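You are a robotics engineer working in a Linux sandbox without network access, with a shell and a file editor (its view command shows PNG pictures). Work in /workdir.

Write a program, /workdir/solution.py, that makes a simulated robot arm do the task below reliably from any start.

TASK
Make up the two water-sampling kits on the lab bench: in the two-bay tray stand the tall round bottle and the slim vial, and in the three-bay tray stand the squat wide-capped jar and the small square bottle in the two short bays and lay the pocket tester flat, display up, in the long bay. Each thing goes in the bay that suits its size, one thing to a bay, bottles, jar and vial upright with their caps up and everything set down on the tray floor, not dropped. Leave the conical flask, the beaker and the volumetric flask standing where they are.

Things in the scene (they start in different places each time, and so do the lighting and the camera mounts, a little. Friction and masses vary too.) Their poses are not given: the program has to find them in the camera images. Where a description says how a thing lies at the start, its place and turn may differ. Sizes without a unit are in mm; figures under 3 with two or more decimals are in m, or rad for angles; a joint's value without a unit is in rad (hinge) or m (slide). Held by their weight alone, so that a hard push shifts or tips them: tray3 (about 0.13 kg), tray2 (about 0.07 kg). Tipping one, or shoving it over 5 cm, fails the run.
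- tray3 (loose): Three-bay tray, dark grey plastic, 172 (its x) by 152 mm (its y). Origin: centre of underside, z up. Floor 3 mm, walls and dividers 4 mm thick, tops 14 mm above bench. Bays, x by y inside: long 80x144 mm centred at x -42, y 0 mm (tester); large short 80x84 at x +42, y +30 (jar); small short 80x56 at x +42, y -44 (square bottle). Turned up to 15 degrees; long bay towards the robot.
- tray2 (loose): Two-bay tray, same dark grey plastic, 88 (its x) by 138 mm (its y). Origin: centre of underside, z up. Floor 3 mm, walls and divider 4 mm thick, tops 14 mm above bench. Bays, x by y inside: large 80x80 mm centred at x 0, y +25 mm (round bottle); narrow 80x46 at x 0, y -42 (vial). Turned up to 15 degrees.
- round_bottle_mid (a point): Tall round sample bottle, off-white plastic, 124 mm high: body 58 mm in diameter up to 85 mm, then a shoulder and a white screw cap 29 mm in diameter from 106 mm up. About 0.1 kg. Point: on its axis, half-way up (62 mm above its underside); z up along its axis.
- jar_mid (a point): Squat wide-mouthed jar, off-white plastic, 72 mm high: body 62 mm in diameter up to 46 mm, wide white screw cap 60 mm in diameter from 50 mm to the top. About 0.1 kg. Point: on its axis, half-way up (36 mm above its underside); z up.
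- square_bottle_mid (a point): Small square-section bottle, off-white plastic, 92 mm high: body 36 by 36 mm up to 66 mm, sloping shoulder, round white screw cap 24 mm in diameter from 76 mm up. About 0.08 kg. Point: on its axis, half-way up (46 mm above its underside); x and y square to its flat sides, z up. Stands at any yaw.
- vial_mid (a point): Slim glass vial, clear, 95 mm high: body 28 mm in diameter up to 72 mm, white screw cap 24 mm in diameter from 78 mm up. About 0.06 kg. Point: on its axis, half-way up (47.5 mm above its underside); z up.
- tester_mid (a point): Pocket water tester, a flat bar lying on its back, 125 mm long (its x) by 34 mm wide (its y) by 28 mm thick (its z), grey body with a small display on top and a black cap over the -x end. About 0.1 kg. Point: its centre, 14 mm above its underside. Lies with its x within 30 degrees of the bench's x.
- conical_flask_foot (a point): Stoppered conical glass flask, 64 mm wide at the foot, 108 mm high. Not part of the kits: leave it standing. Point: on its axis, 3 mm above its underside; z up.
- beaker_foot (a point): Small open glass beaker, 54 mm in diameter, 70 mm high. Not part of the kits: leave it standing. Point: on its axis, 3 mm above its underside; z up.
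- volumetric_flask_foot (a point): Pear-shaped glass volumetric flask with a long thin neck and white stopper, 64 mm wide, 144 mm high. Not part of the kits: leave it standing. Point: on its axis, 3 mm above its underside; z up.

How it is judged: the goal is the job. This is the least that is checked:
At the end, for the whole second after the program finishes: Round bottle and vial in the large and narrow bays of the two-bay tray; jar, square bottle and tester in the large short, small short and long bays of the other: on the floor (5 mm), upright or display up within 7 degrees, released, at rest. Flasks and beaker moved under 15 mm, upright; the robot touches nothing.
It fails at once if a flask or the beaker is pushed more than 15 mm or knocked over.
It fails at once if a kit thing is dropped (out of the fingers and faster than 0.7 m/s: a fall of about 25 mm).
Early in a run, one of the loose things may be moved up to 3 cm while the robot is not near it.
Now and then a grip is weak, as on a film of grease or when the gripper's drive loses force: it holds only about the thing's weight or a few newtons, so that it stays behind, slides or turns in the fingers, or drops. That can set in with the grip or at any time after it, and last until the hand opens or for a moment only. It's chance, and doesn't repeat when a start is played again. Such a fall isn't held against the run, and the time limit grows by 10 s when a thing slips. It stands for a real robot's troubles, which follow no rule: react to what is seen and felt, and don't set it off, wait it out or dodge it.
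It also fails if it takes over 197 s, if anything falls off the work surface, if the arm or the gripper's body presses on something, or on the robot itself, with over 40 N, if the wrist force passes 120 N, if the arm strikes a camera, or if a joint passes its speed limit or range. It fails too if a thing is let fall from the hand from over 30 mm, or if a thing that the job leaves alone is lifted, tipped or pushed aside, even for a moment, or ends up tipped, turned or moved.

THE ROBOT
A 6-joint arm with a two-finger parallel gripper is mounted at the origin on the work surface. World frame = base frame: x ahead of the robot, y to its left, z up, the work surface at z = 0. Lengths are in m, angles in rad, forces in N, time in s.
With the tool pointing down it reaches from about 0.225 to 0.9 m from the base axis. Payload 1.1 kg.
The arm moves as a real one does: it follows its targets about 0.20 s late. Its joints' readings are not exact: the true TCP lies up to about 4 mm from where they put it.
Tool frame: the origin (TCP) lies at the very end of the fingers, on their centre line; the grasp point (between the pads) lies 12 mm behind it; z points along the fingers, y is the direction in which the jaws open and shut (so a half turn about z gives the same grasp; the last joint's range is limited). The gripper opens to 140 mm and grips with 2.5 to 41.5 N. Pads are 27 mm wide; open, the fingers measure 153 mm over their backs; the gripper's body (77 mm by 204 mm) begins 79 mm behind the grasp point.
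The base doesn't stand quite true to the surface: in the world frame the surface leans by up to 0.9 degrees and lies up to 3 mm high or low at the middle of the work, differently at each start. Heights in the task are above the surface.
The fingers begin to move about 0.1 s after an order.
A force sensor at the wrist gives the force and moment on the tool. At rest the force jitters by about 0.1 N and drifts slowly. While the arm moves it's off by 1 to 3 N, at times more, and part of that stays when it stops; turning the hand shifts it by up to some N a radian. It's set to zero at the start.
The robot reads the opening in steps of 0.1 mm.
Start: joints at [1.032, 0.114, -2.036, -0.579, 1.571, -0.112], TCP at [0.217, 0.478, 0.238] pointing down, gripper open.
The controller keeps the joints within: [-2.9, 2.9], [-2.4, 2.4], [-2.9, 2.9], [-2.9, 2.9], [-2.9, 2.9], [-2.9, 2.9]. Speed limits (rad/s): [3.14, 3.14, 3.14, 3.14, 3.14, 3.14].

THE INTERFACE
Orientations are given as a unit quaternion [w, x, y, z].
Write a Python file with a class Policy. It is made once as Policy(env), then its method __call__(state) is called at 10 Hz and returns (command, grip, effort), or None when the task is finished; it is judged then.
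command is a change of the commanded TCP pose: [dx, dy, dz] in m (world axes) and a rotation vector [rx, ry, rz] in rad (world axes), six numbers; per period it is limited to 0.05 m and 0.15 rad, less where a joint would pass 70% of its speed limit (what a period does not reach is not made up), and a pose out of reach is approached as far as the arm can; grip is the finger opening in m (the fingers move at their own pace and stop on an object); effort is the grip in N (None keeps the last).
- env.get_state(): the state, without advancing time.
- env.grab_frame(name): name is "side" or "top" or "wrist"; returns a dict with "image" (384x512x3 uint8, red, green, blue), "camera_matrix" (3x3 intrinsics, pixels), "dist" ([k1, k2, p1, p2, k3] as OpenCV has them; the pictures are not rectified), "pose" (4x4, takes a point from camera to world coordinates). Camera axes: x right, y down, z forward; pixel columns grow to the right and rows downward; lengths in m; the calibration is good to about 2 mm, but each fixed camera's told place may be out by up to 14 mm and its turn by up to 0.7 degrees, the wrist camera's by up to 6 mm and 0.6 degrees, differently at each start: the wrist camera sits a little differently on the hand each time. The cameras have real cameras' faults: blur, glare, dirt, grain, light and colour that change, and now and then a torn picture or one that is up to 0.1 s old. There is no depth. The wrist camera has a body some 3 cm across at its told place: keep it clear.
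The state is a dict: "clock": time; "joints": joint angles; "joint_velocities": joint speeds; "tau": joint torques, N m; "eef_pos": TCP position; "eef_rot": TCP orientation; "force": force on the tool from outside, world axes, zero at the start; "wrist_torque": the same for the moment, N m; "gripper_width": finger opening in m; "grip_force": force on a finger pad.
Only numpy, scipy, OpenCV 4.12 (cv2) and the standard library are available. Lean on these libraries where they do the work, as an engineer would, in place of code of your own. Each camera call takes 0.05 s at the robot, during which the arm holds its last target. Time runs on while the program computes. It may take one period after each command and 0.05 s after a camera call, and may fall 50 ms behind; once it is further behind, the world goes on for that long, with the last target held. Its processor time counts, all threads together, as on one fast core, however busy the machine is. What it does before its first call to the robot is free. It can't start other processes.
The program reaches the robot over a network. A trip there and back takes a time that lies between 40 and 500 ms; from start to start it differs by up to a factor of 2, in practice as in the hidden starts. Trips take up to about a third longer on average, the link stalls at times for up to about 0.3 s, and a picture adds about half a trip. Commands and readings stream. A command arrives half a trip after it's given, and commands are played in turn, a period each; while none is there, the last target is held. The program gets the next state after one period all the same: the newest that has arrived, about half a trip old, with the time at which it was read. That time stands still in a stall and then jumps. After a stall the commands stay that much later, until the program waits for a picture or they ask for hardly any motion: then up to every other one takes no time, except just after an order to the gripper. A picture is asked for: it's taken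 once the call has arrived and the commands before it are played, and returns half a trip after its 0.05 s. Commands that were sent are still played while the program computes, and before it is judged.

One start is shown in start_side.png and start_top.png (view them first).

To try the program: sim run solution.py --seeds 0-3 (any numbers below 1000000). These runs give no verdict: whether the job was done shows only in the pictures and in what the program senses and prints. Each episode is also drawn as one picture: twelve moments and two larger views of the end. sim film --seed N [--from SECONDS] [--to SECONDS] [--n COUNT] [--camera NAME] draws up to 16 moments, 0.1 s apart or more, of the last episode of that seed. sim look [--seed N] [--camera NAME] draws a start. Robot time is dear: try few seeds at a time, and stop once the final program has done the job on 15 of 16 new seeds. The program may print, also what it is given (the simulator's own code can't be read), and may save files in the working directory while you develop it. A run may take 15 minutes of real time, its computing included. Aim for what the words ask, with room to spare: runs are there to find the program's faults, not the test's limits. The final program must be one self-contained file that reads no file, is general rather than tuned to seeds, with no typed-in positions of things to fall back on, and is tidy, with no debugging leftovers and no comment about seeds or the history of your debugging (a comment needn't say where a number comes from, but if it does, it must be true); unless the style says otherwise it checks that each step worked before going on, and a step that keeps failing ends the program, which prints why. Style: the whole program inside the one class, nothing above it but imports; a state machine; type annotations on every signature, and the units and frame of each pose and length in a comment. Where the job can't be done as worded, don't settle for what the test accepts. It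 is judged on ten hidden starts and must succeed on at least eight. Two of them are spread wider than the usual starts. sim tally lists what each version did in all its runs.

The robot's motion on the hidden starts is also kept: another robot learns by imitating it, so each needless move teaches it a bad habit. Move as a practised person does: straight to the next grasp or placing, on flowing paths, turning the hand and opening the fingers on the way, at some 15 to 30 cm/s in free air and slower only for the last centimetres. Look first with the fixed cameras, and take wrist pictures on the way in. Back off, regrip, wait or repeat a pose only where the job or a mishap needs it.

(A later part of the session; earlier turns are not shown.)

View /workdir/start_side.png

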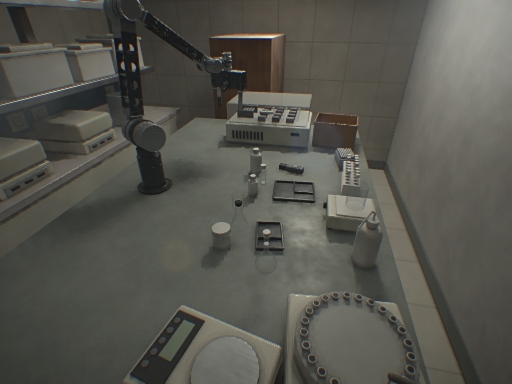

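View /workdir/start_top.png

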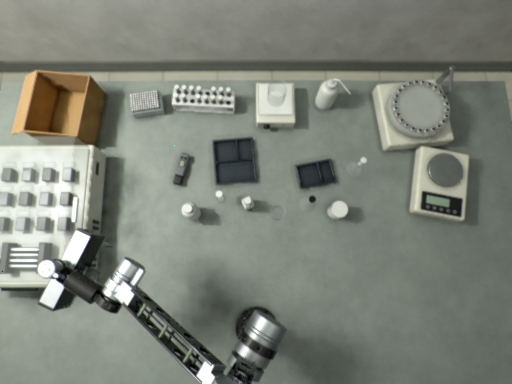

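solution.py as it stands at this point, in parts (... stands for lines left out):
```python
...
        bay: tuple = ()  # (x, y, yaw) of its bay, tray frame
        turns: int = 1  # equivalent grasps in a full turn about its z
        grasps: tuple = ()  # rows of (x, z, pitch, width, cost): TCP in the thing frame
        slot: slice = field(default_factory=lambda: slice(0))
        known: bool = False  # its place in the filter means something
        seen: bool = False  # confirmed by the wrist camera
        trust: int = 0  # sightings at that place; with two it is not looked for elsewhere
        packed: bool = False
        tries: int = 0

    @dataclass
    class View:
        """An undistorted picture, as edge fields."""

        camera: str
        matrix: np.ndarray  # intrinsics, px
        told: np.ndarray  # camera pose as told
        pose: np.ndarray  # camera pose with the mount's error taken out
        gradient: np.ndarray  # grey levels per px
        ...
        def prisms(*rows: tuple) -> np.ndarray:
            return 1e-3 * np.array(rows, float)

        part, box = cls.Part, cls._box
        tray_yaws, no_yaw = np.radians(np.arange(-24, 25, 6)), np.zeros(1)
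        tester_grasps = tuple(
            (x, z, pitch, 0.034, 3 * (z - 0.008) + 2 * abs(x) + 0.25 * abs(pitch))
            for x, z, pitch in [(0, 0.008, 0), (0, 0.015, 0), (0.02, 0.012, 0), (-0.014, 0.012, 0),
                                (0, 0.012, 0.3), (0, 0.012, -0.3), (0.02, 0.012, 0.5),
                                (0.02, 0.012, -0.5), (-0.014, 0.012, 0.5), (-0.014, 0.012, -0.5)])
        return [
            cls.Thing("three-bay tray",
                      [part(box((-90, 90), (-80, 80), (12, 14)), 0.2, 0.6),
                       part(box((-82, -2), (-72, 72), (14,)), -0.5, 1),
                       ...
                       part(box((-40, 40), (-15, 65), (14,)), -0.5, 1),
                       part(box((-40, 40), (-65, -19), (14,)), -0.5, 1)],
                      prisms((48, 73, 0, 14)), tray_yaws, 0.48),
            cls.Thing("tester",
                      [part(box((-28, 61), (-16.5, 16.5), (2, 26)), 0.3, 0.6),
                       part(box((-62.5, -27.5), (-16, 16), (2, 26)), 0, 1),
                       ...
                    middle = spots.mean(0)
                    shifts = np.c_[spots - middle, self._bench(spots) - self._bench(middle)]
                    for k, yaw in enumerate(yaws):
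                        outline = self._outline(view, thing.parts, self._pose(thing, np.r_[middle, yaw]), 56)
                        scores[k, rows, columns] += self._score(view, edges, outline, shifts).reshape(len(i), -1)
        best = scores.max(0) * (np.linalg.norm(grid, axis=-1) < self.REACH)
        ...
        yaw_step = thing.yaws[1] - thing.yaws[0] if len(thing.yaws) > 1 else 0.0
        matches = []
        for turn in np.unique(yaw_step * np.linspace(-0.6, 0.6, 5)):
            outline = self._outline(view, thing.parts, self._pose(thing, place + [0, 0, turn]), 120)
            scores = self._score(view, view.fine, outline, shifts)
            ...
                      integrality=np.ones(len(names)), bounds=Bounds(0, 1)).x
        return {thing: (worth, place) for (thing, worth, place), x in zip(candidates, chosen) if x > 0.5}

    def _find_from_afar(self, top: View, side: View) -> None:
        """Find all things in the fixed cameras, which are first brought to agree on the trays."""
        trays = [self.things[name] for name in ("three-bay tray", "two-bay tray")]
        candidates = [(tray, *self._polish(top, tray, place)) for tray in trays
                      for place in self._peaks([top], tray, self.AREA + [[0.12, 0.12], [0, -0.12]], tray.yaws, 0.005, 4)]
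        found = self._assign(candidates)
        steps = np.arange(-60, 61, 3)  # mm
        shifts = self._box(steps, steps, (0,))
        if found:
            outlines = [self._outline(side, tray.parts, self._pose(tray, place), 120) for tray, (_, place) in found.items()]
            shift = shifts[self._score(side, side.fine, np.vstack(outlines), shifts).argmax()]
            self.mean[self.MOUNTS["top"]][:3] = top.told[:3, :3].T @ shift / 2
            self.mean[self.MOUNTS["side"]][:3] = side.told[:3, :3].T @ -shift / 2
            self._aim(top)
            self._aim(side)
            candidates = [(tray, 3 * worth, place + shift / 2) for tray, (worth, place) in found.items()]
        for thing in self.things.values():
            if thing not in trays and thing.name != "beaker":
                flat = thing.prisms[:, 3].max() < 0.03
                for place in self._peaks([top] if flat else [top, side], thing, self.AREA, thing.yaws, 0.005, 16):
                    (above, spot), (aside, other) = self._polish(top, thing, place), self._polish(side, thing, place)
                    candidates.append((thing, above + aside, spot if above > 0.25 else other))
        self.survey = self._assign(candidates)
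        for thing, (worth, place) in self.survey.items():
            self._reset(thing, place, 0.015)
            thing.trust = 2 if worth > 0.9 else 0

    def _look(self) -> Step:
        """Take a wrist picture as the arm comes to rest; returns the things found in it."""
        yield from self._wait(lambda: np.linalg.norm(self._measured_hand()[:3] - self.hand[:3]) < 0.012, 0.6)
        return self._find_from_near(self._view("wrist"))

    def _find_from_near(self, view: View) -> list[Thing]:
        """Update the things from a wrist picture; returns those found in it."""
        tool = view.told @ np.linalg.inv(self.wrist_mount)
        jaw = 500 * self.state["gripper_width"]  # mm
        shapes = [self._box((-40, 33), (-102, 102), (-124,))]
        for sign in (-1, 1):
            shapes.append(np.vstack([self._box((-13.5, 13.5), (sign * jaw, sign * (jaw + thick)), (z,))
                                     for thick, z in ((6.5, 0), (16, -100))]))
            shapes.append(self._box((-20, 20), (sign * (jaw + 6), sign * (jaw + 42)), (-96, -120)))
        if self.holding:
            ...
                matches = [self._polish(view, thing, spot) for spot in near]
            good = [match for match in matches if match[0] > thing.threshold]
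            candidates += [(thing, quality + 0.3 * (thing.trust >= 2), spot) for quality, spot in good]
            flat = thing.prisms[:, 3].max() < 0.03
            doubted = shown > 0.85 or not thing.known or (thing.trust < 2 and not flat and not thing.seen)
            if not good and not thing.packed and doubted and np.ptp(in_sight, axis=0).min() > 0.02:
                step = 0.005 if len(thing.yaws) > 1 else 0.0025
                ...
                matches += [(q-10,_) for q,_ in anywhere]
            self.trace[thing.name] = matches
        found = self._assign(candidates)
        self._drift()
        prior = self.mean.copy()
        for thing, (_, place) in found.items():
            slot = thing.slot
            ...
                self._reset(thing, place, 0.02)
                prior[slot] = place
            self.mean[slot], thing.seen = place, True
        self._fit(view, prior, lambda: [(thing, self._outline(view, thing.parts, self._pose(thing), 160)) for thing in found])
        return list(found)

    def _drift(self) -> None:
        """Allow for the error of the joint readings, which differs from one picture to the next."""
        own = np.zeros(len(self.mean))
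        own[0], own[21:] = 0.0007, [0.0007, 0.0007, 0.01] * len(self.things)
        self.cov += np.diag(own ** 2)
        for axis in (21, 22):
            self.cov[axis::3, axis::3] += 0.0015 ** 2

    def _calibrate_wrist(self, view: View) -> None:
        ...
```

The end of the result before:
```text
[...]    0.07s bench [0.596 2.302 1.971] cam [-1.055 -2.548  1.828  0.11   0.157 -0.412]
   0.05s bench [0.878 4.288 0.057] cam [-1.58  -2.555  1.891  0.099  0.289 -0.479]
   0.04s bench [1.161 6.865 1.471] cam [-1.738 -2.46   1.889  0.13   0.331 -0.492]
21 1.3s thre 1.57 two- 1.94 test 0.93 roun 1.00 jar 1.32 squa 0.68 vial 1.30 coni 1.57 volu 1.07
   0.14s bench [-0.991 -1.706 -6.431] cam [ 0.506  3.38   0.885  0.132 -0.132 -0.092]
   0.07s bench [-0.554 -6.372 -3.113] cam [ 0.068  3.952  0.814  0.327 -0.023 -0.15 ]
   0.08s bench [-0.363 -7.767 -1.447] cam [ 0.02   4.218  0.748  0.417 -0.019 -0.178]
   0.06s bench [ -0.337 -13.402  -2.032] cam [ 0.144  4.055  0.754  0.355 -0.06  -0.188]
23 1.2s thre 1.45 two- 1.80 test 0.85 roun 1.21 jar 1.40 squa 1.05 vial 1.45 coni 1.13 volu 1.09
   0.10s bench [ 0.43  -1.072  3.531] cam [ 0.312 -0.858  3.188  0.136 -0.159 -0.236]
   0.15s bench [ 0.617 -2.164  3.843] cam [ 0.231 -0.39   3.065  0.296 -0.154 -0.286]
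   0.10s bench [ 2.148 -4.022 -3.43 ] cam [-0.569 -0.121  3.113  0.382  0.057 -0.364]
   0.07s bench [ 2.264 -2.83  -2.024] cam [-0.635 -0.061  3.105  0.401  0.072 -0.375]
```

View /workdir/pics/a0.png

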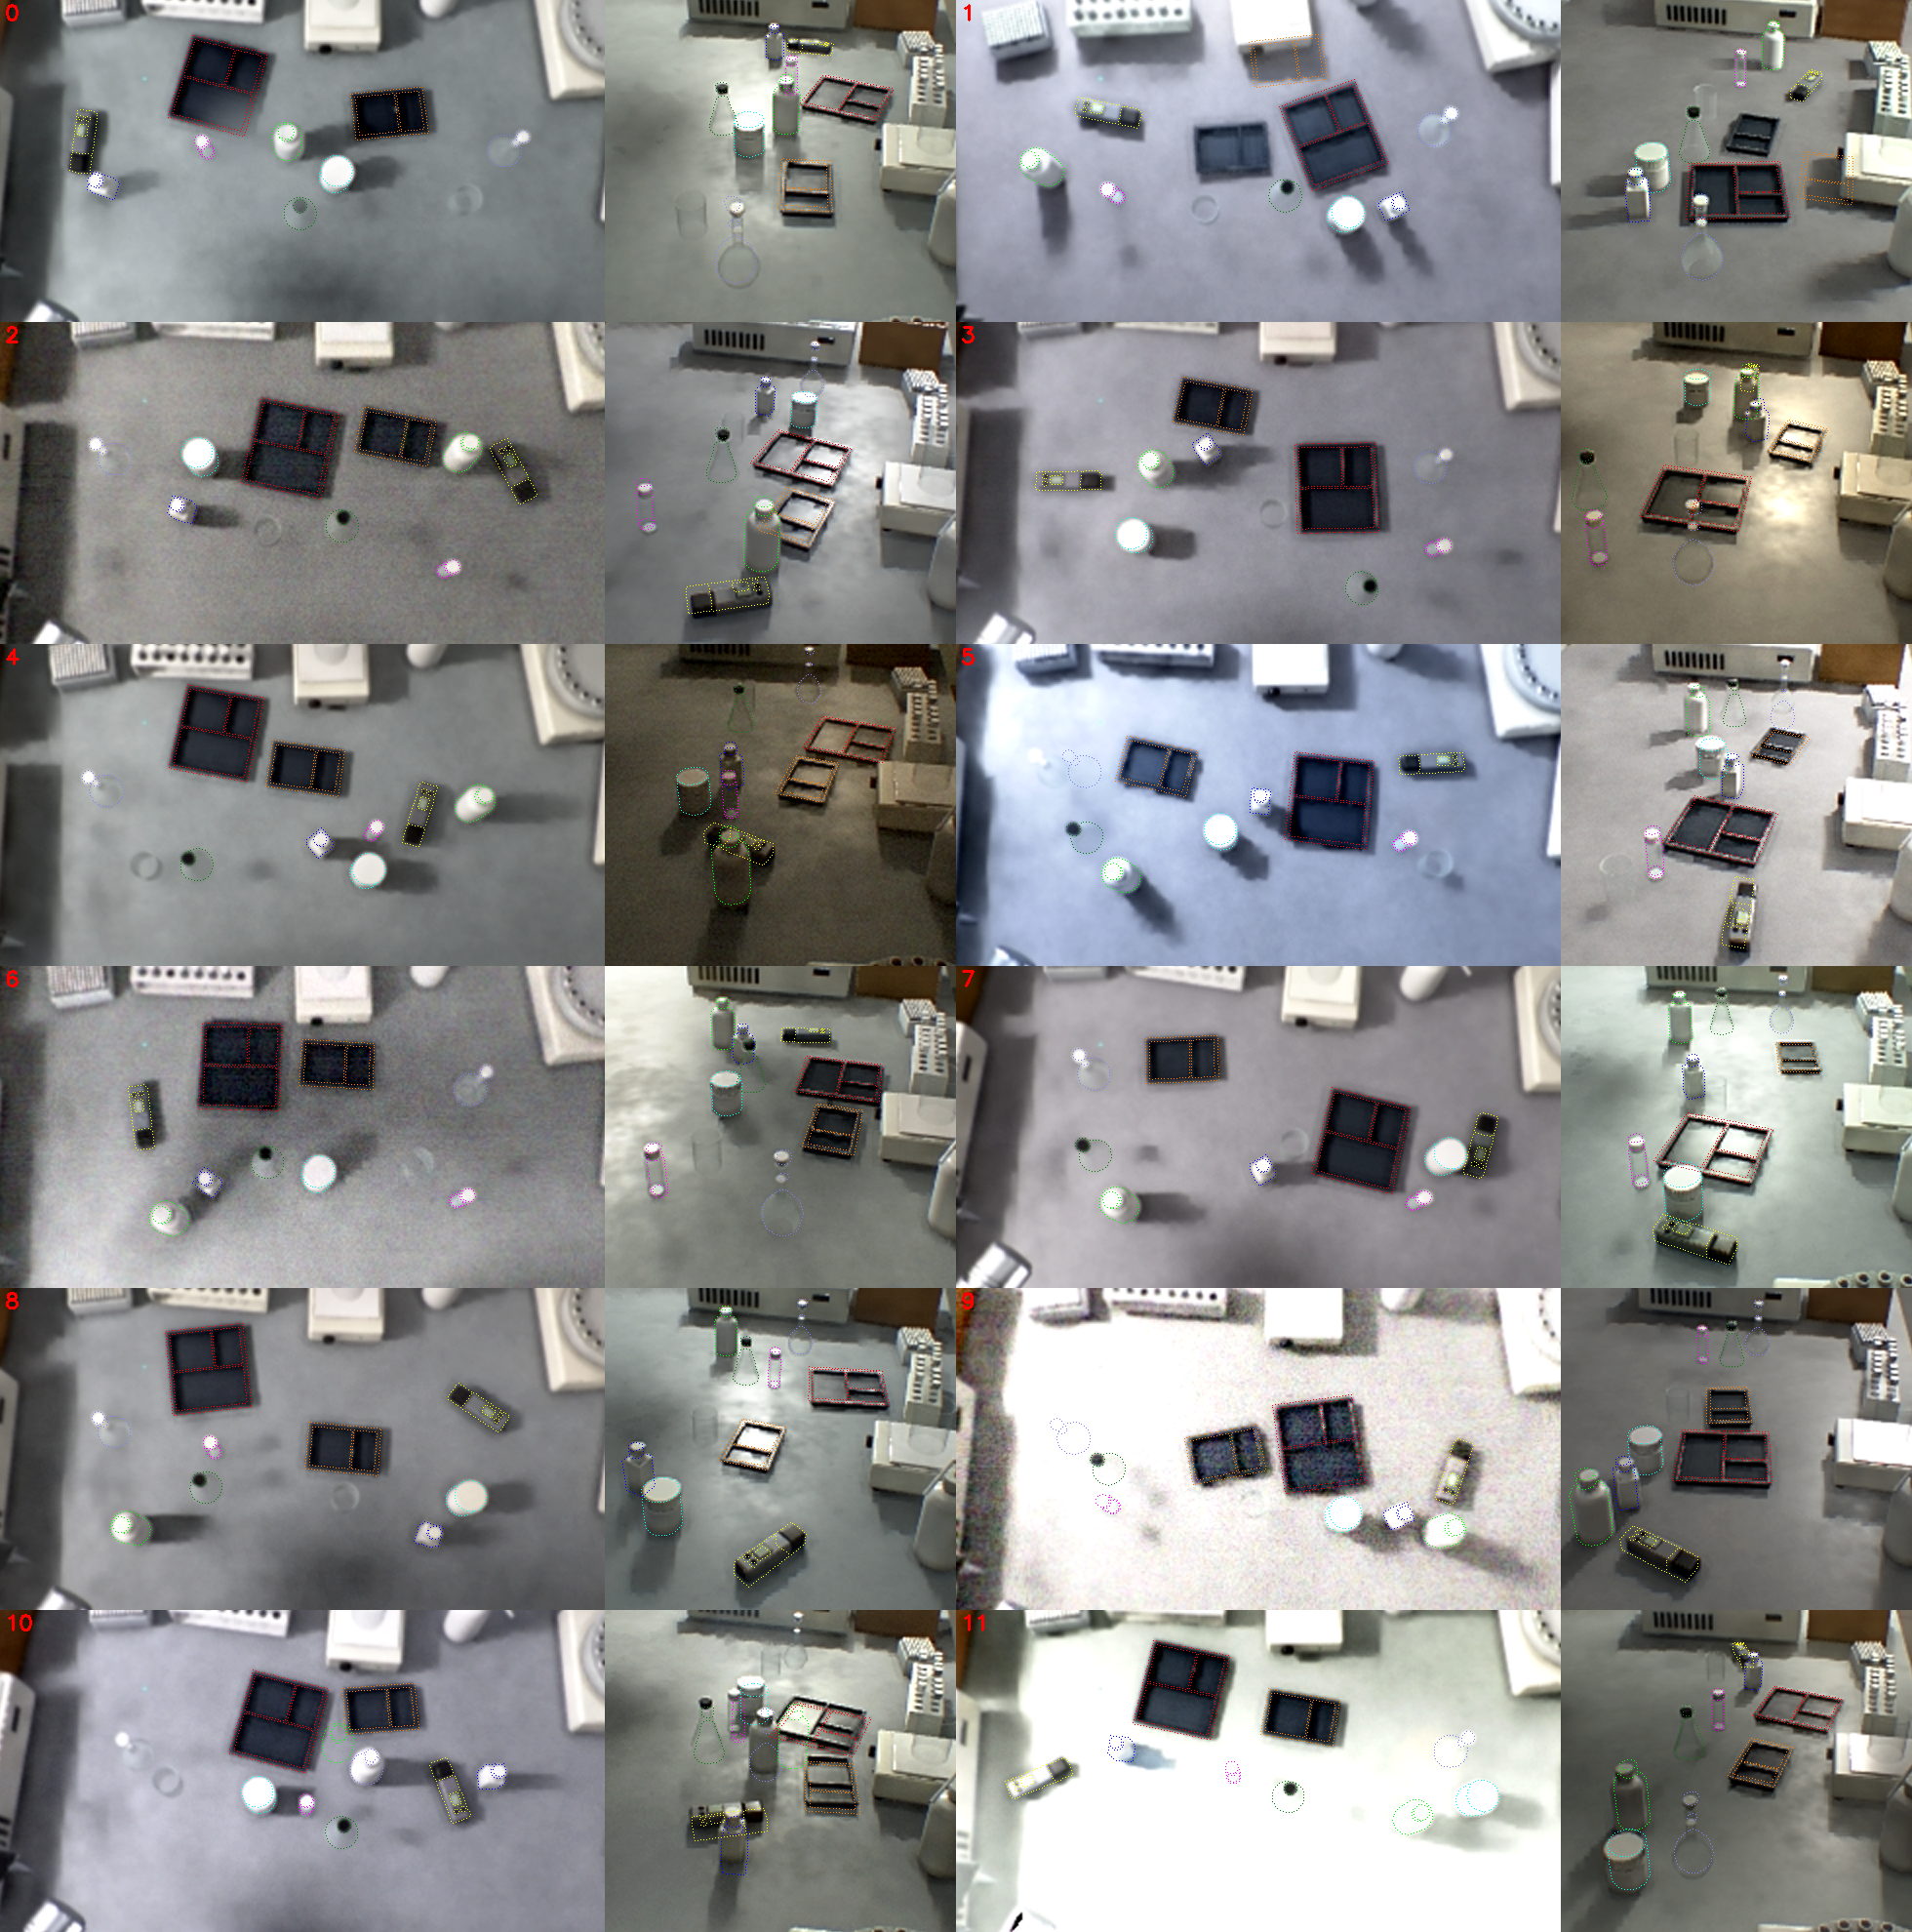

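```bash
cd /workdir; python3 - <<'E'
s=open('solution.py').read()
def rep(a,b):
    global s
    assert s.count(a)>=1,a
    s=s.replace(a,b)
a=s.index("    def _find_from_afar");b=s.index("    def _look(self)")
s=s[:a]+'''    def _find_from_afar(self, top: View, side: View) -> None:
        """Find the things in the top camera, bring the side camera to agree, and search both."""
        wanted = [thing for thing in self.things.values() if thing.name != "beaker"]  # too faint from afar
        peaks = {thing: self._peaks([top], thing, self.AREA, thing.yaws, 0.005, 8) for thing in wanted}
        first = self._assign([(thing, *self._polish(top, thing, place)) for thing in wanted for place in peaks[thing]])
        anchors = {thing: place for thing, (quality, place) in first.items() if quality > 0.45}
        shift = self._register(top, side, anchors) if anchors else np.zeros(3)
        candidates = []
        for thing in wanted:
            places = ([place + shift for place in peaks[thing]] if thing.flat
                      else self._peaks([top, side], thing, self.AREA, thing.yaws, 0.005, 12))
            for place in places:
                (above, spot), (aside, other) = self._polish(top, thing, place), self._polish(side, thing, place)
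                candidates.append((thing, above + aside, spot if above > 0.3 else other))
        self.survey = self._assign(candidates)
        for thing, (worth, place) in self.survey.items():
            self._reset(thing, place, 0.005 if worth > 0.9 else 0.02)
            thing.trust = 2 if worth > 0.9 else 0
        self._drift(0.012)

    def _register(self, top: View, side: View, anchors: dict[Thing, np.ndarray]) -> np.ndarray:
        """Fit the fixed cameras' mounts to things found in the top one; returns how their places shift."""
        cov = self.cov.copy()
        for thing, place in anchors.items():
            self.mean[thing.slot] = place
        self._fit(top, self.mean.copy(), lambda: self._outlines(top, list(anchors)))
        prior = self.mean.copy()
        steps = np.arange(-60, 61, 3)  # mm
        shifts = self._box(steps, steps, (0,))
        scores = sum(self._score(side, side.fine, outline, shifts) for _, outline in self._outlines(side, list(anchors)))
        self.mean[self.MOUNTS["side"]][:3] = -shifts[scores.argmax()] @ side.told[:3, :3]
        self._fit(side, prior, lambda: self._outlines(side, list(anchors)))
        self._aim(top)
        self.cov = cov
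        return np.mean([self.mean[thing.slot] - place for thing, place in anchors.items()], 0) * [1, 1, 0]

    def _outlines(self, view: View, things: list[Thing]) -> list[tuple[Thing, np.ndarray]]:
        return [(thing, self._outline(view, thing.looks(view.camera), self._pose(thing), 160)) for thing in things]

'''+s[b:]
rep('''        tries: int = 0
''','''        tries: int = 0

        @property
        def flat(self) -> bool:
            return self.prisms[:, 3].max() < 0.03

        def looks(self, camera: str) -> list:
            return self.far_parts if self.far_parts and camera != "wrist" else self.parts
''')
rep("        slot: slice = field","        far_parts: tuple = ()  # how it looks to the fixed cameras, if that differs\n        slot: slice = field")
rep("self._outline(view, thing.parts, self._pose(thing, ","self._outline(view, thing.looks(view.camera), self._pose(thing, ")
rep("lambda: [(thing, self._outline(view, thing.parts, self._pose(thing), 160)) for thing in found])","lambda: self._outlines(view, list(found)))")
rep("            flat = thing.prisms[:, 3].max() < 0.03\n","")
rep("and not flat and","and not thing.flat and")
rep("        self._drift()\n","        self._drift(0.0015)\n")
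rep('''    def _drift(self) -> None:
        """Allow for the error of the joint readings, which differs from one picture to the next."""''','''    def _drift(self, shared: float) -> None:
        """Allow for an error that all places share, as that of the joint readings in one picture."""''')
rep("+= 0.0015 ** 2","+= shared ** 2")
a=s.index('            cls.Thing("three-bay tray"');b=s.index('            cls.Thing("tester"')
s=s[:a]+'''            tray("three-bay tray", 90, 80, [((-82, -2), (-72, 72)), ((2, 82), (-12, 72)), ((2, 82), (-72, -16))]),
            tray("two-bay tray", 48, 73, [((-40, 40), (-15, 65)), ((-40, 40), (-65, -19))]),
'''+s[b:]
rep('''        part, box = cls.Part, cls._box
        tray_yaws, no_yaw = np.radians(np.arange(-24, 25, 6)), np.zeros(1)
''','''        def tray(name: str, x: float, y: float, bays: list) -> Policy.Thing:  # half sizes over the lip
            near = [part(box((-x, x), (-y, y), (12, 14)), 0.2, 0.6)] + [part(box(*bay, (14,)), -0.5, 1) for bay in bays]
            far = (part(box((-x, x), (-y, y), (8, 14)), -0.3, 1), *(part(box(*bay, (14,)), 0.3, 0.4) for bay in bays))
            return cls.Thing(name, near, prisms((x, y, 0, 14)), np.radians(np.arange(-24, 25, 6)), 0.48, far_parts=far)

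        part, box, no_yaw = cls.Part, cls._box, np.zeros(1)
''')
open('solution.py','w').write(s)
E
export OMP_NUM_THREADS=1 OPENBLAS_NUM_THREADS=1; python3 off.py | cut -c1-110
```

View /workdir/pics/o0.png

View /workdir/pics/o1.png

```text
 0 1.5s thre 1.38 two- 1.52 test 1.00 roun 1.11 jar 1.42 squa 0.83 vial 0.90 coni 1.46 volu 1.13[-1.153 -2.038
 1 1.5s thre 1.48 two- 1.48 test 0.97 roun 1.04 jar 1.51 squa 1.24 vial 1.49 coni 1.54 volu 1.33[ 4.357 -1.011
 2 1.5s thre 1.25 two- 1.19 test 1.11 roun 1.24 jar 1.42 squa 0.95 vial 1.52 coni 1.53 volu 0.83[-0.085 -2.585
 3 1.6s thre 1.37 two- 1.45 test 0.86 roun 0.91 jar 1.44 squa 0.98 vial 1.44 coni 1.50 volu 1.16[ 0.481  1.087
 4 1.5s thre 1.34 two- 1.43 test 0.83 roun 1.27 jar 1.50 squa 1.03 vial 1.36 coni 1.53 volu 0.95[ 0.399  3.699
 5 1.5s thre 1.35 two- 1.53 test 0.77 roun 1.01 jar 1.46 squa 0.94 vial 1.49 coni 1.10 volu 0.69[-0.602  5.849
 6 1.5s thre 1.46 two- 1.47 test 1.07 roun 0.89 jar 1.45 squa 0.93 vial 1.46 coni 1.35 volu 1.09[-1.143  0.117
 7 1.5s thre 1.34 two- 1.59 test 1.16 roun 1.05 jar 1.46 squa 0.99 vial 1.48 coni 1.15 volu 1.09[2.01  0.981 0
 8 1.4s thre 1.38 two- 1.39 test 0.97 roun 1.09 jar 1.41 squa 0.93 vial 1.12 coni 1.57 volu 1.05[ 2.725 -0.311
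 9 1.4s thre 1.36 two- 1.46 test 1.03 roun 1.19 jar 1.13 squa 0.95 vial 0.52 coni 1.18 volu 0.54[-1.666  0.888
10 1.6s thre 1.36 two- 1.53 test 0.87 roun 1.23 jar 1.37 squa 1.16 vial 1.28 coni 1.54 volu 1.01[ 4.092 -1.167
11 1.5s thre 1.50 two- 1.59 test 0.73 roun 0.88 jar 1.20 squa 0.49 vial 0.67 coni 1.52 volu 0.60[-1.087 -2.471
12 1.5s thre 1.39 two- 1.25 test 1.23 roun 1.13 jar 1.58 squa 0.87 vial 1.41 coni 1.15 volu 1.04[ 1.195  2.232
13 1.5s thre 1.43 two- 1.51 test 1.11 roun 1.11 jar 1.25 squa 1.02 vial 1.09 coni 1.42 volu 1.00[-2.232  0.532
14 1.5s thre 1.40 two- 1.54 test 0.89 roun 1.11 jar 1.57 squa 1.01 vial 1.09 coni 1.29 volu 1.10[-0.672 -1.287
15 1.5s thre 1.47 two- 1.59 test 1.23 roun 1.17 jar 1.51 squa 1.08 vial 1.52 coni 1.26 volu 1.07[ 5.857  1.349
16 1.5s thre 1.37 two- 1.47 test 1.03 roun 1.20 jar 1.20 squa 0.93 vial 1.31 coni 1.43 volu 1.08[ 1.627 -2.27 
17 1.5s thre 1.41 two- 1.43 test 1.09 roun 1.09 jar 1.28 squa 1.01 vial 1.43 coni 1.42 volu 0.94[ 1.79   3.646
18 1.5s thre 1.44 two- 1.54 test 0.59 roun 0.58 jar 1.26 squa 0.57 vial 1.19 coni 1.48 volu 0.98[-0.107 -2.894
19 1.5s thre 1.37 two- 1.28 test 1.10 roun 1.06 jar 1.56 squa 1.15 vial 1.40 coni 1.50 volu 1.28[ 3.746 -0.216
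20 1.5s thre 1.32 two- 1.53 test 0.86 roun 1.17 jar 1.54 squa 0.96 vial 1.34 coni 1.14 volu 1.12[0.368 1.098 1
21 1.5s thre 1.40 two- 1.51 test 1.04 roun 1.00 jar 1.34 squa 0.81 vial 1.30 coni 1.56 volu 1.03[ 0.337  2.776
22 1.5s thre 1.37 two- 1.56 test 0.92 roun 1.14 jar 1.53 squa 0.75 vial 1.38 coni 1.31 volu 1.14[-0.32  -0.126
23 1.5s thre 1.38 two- 1.41 test 0.85 roun 1.21 jar 1.41 squa 1.13 vial 1.45 coni 1.14 volu 1.09[ 0.219 -1.108
```

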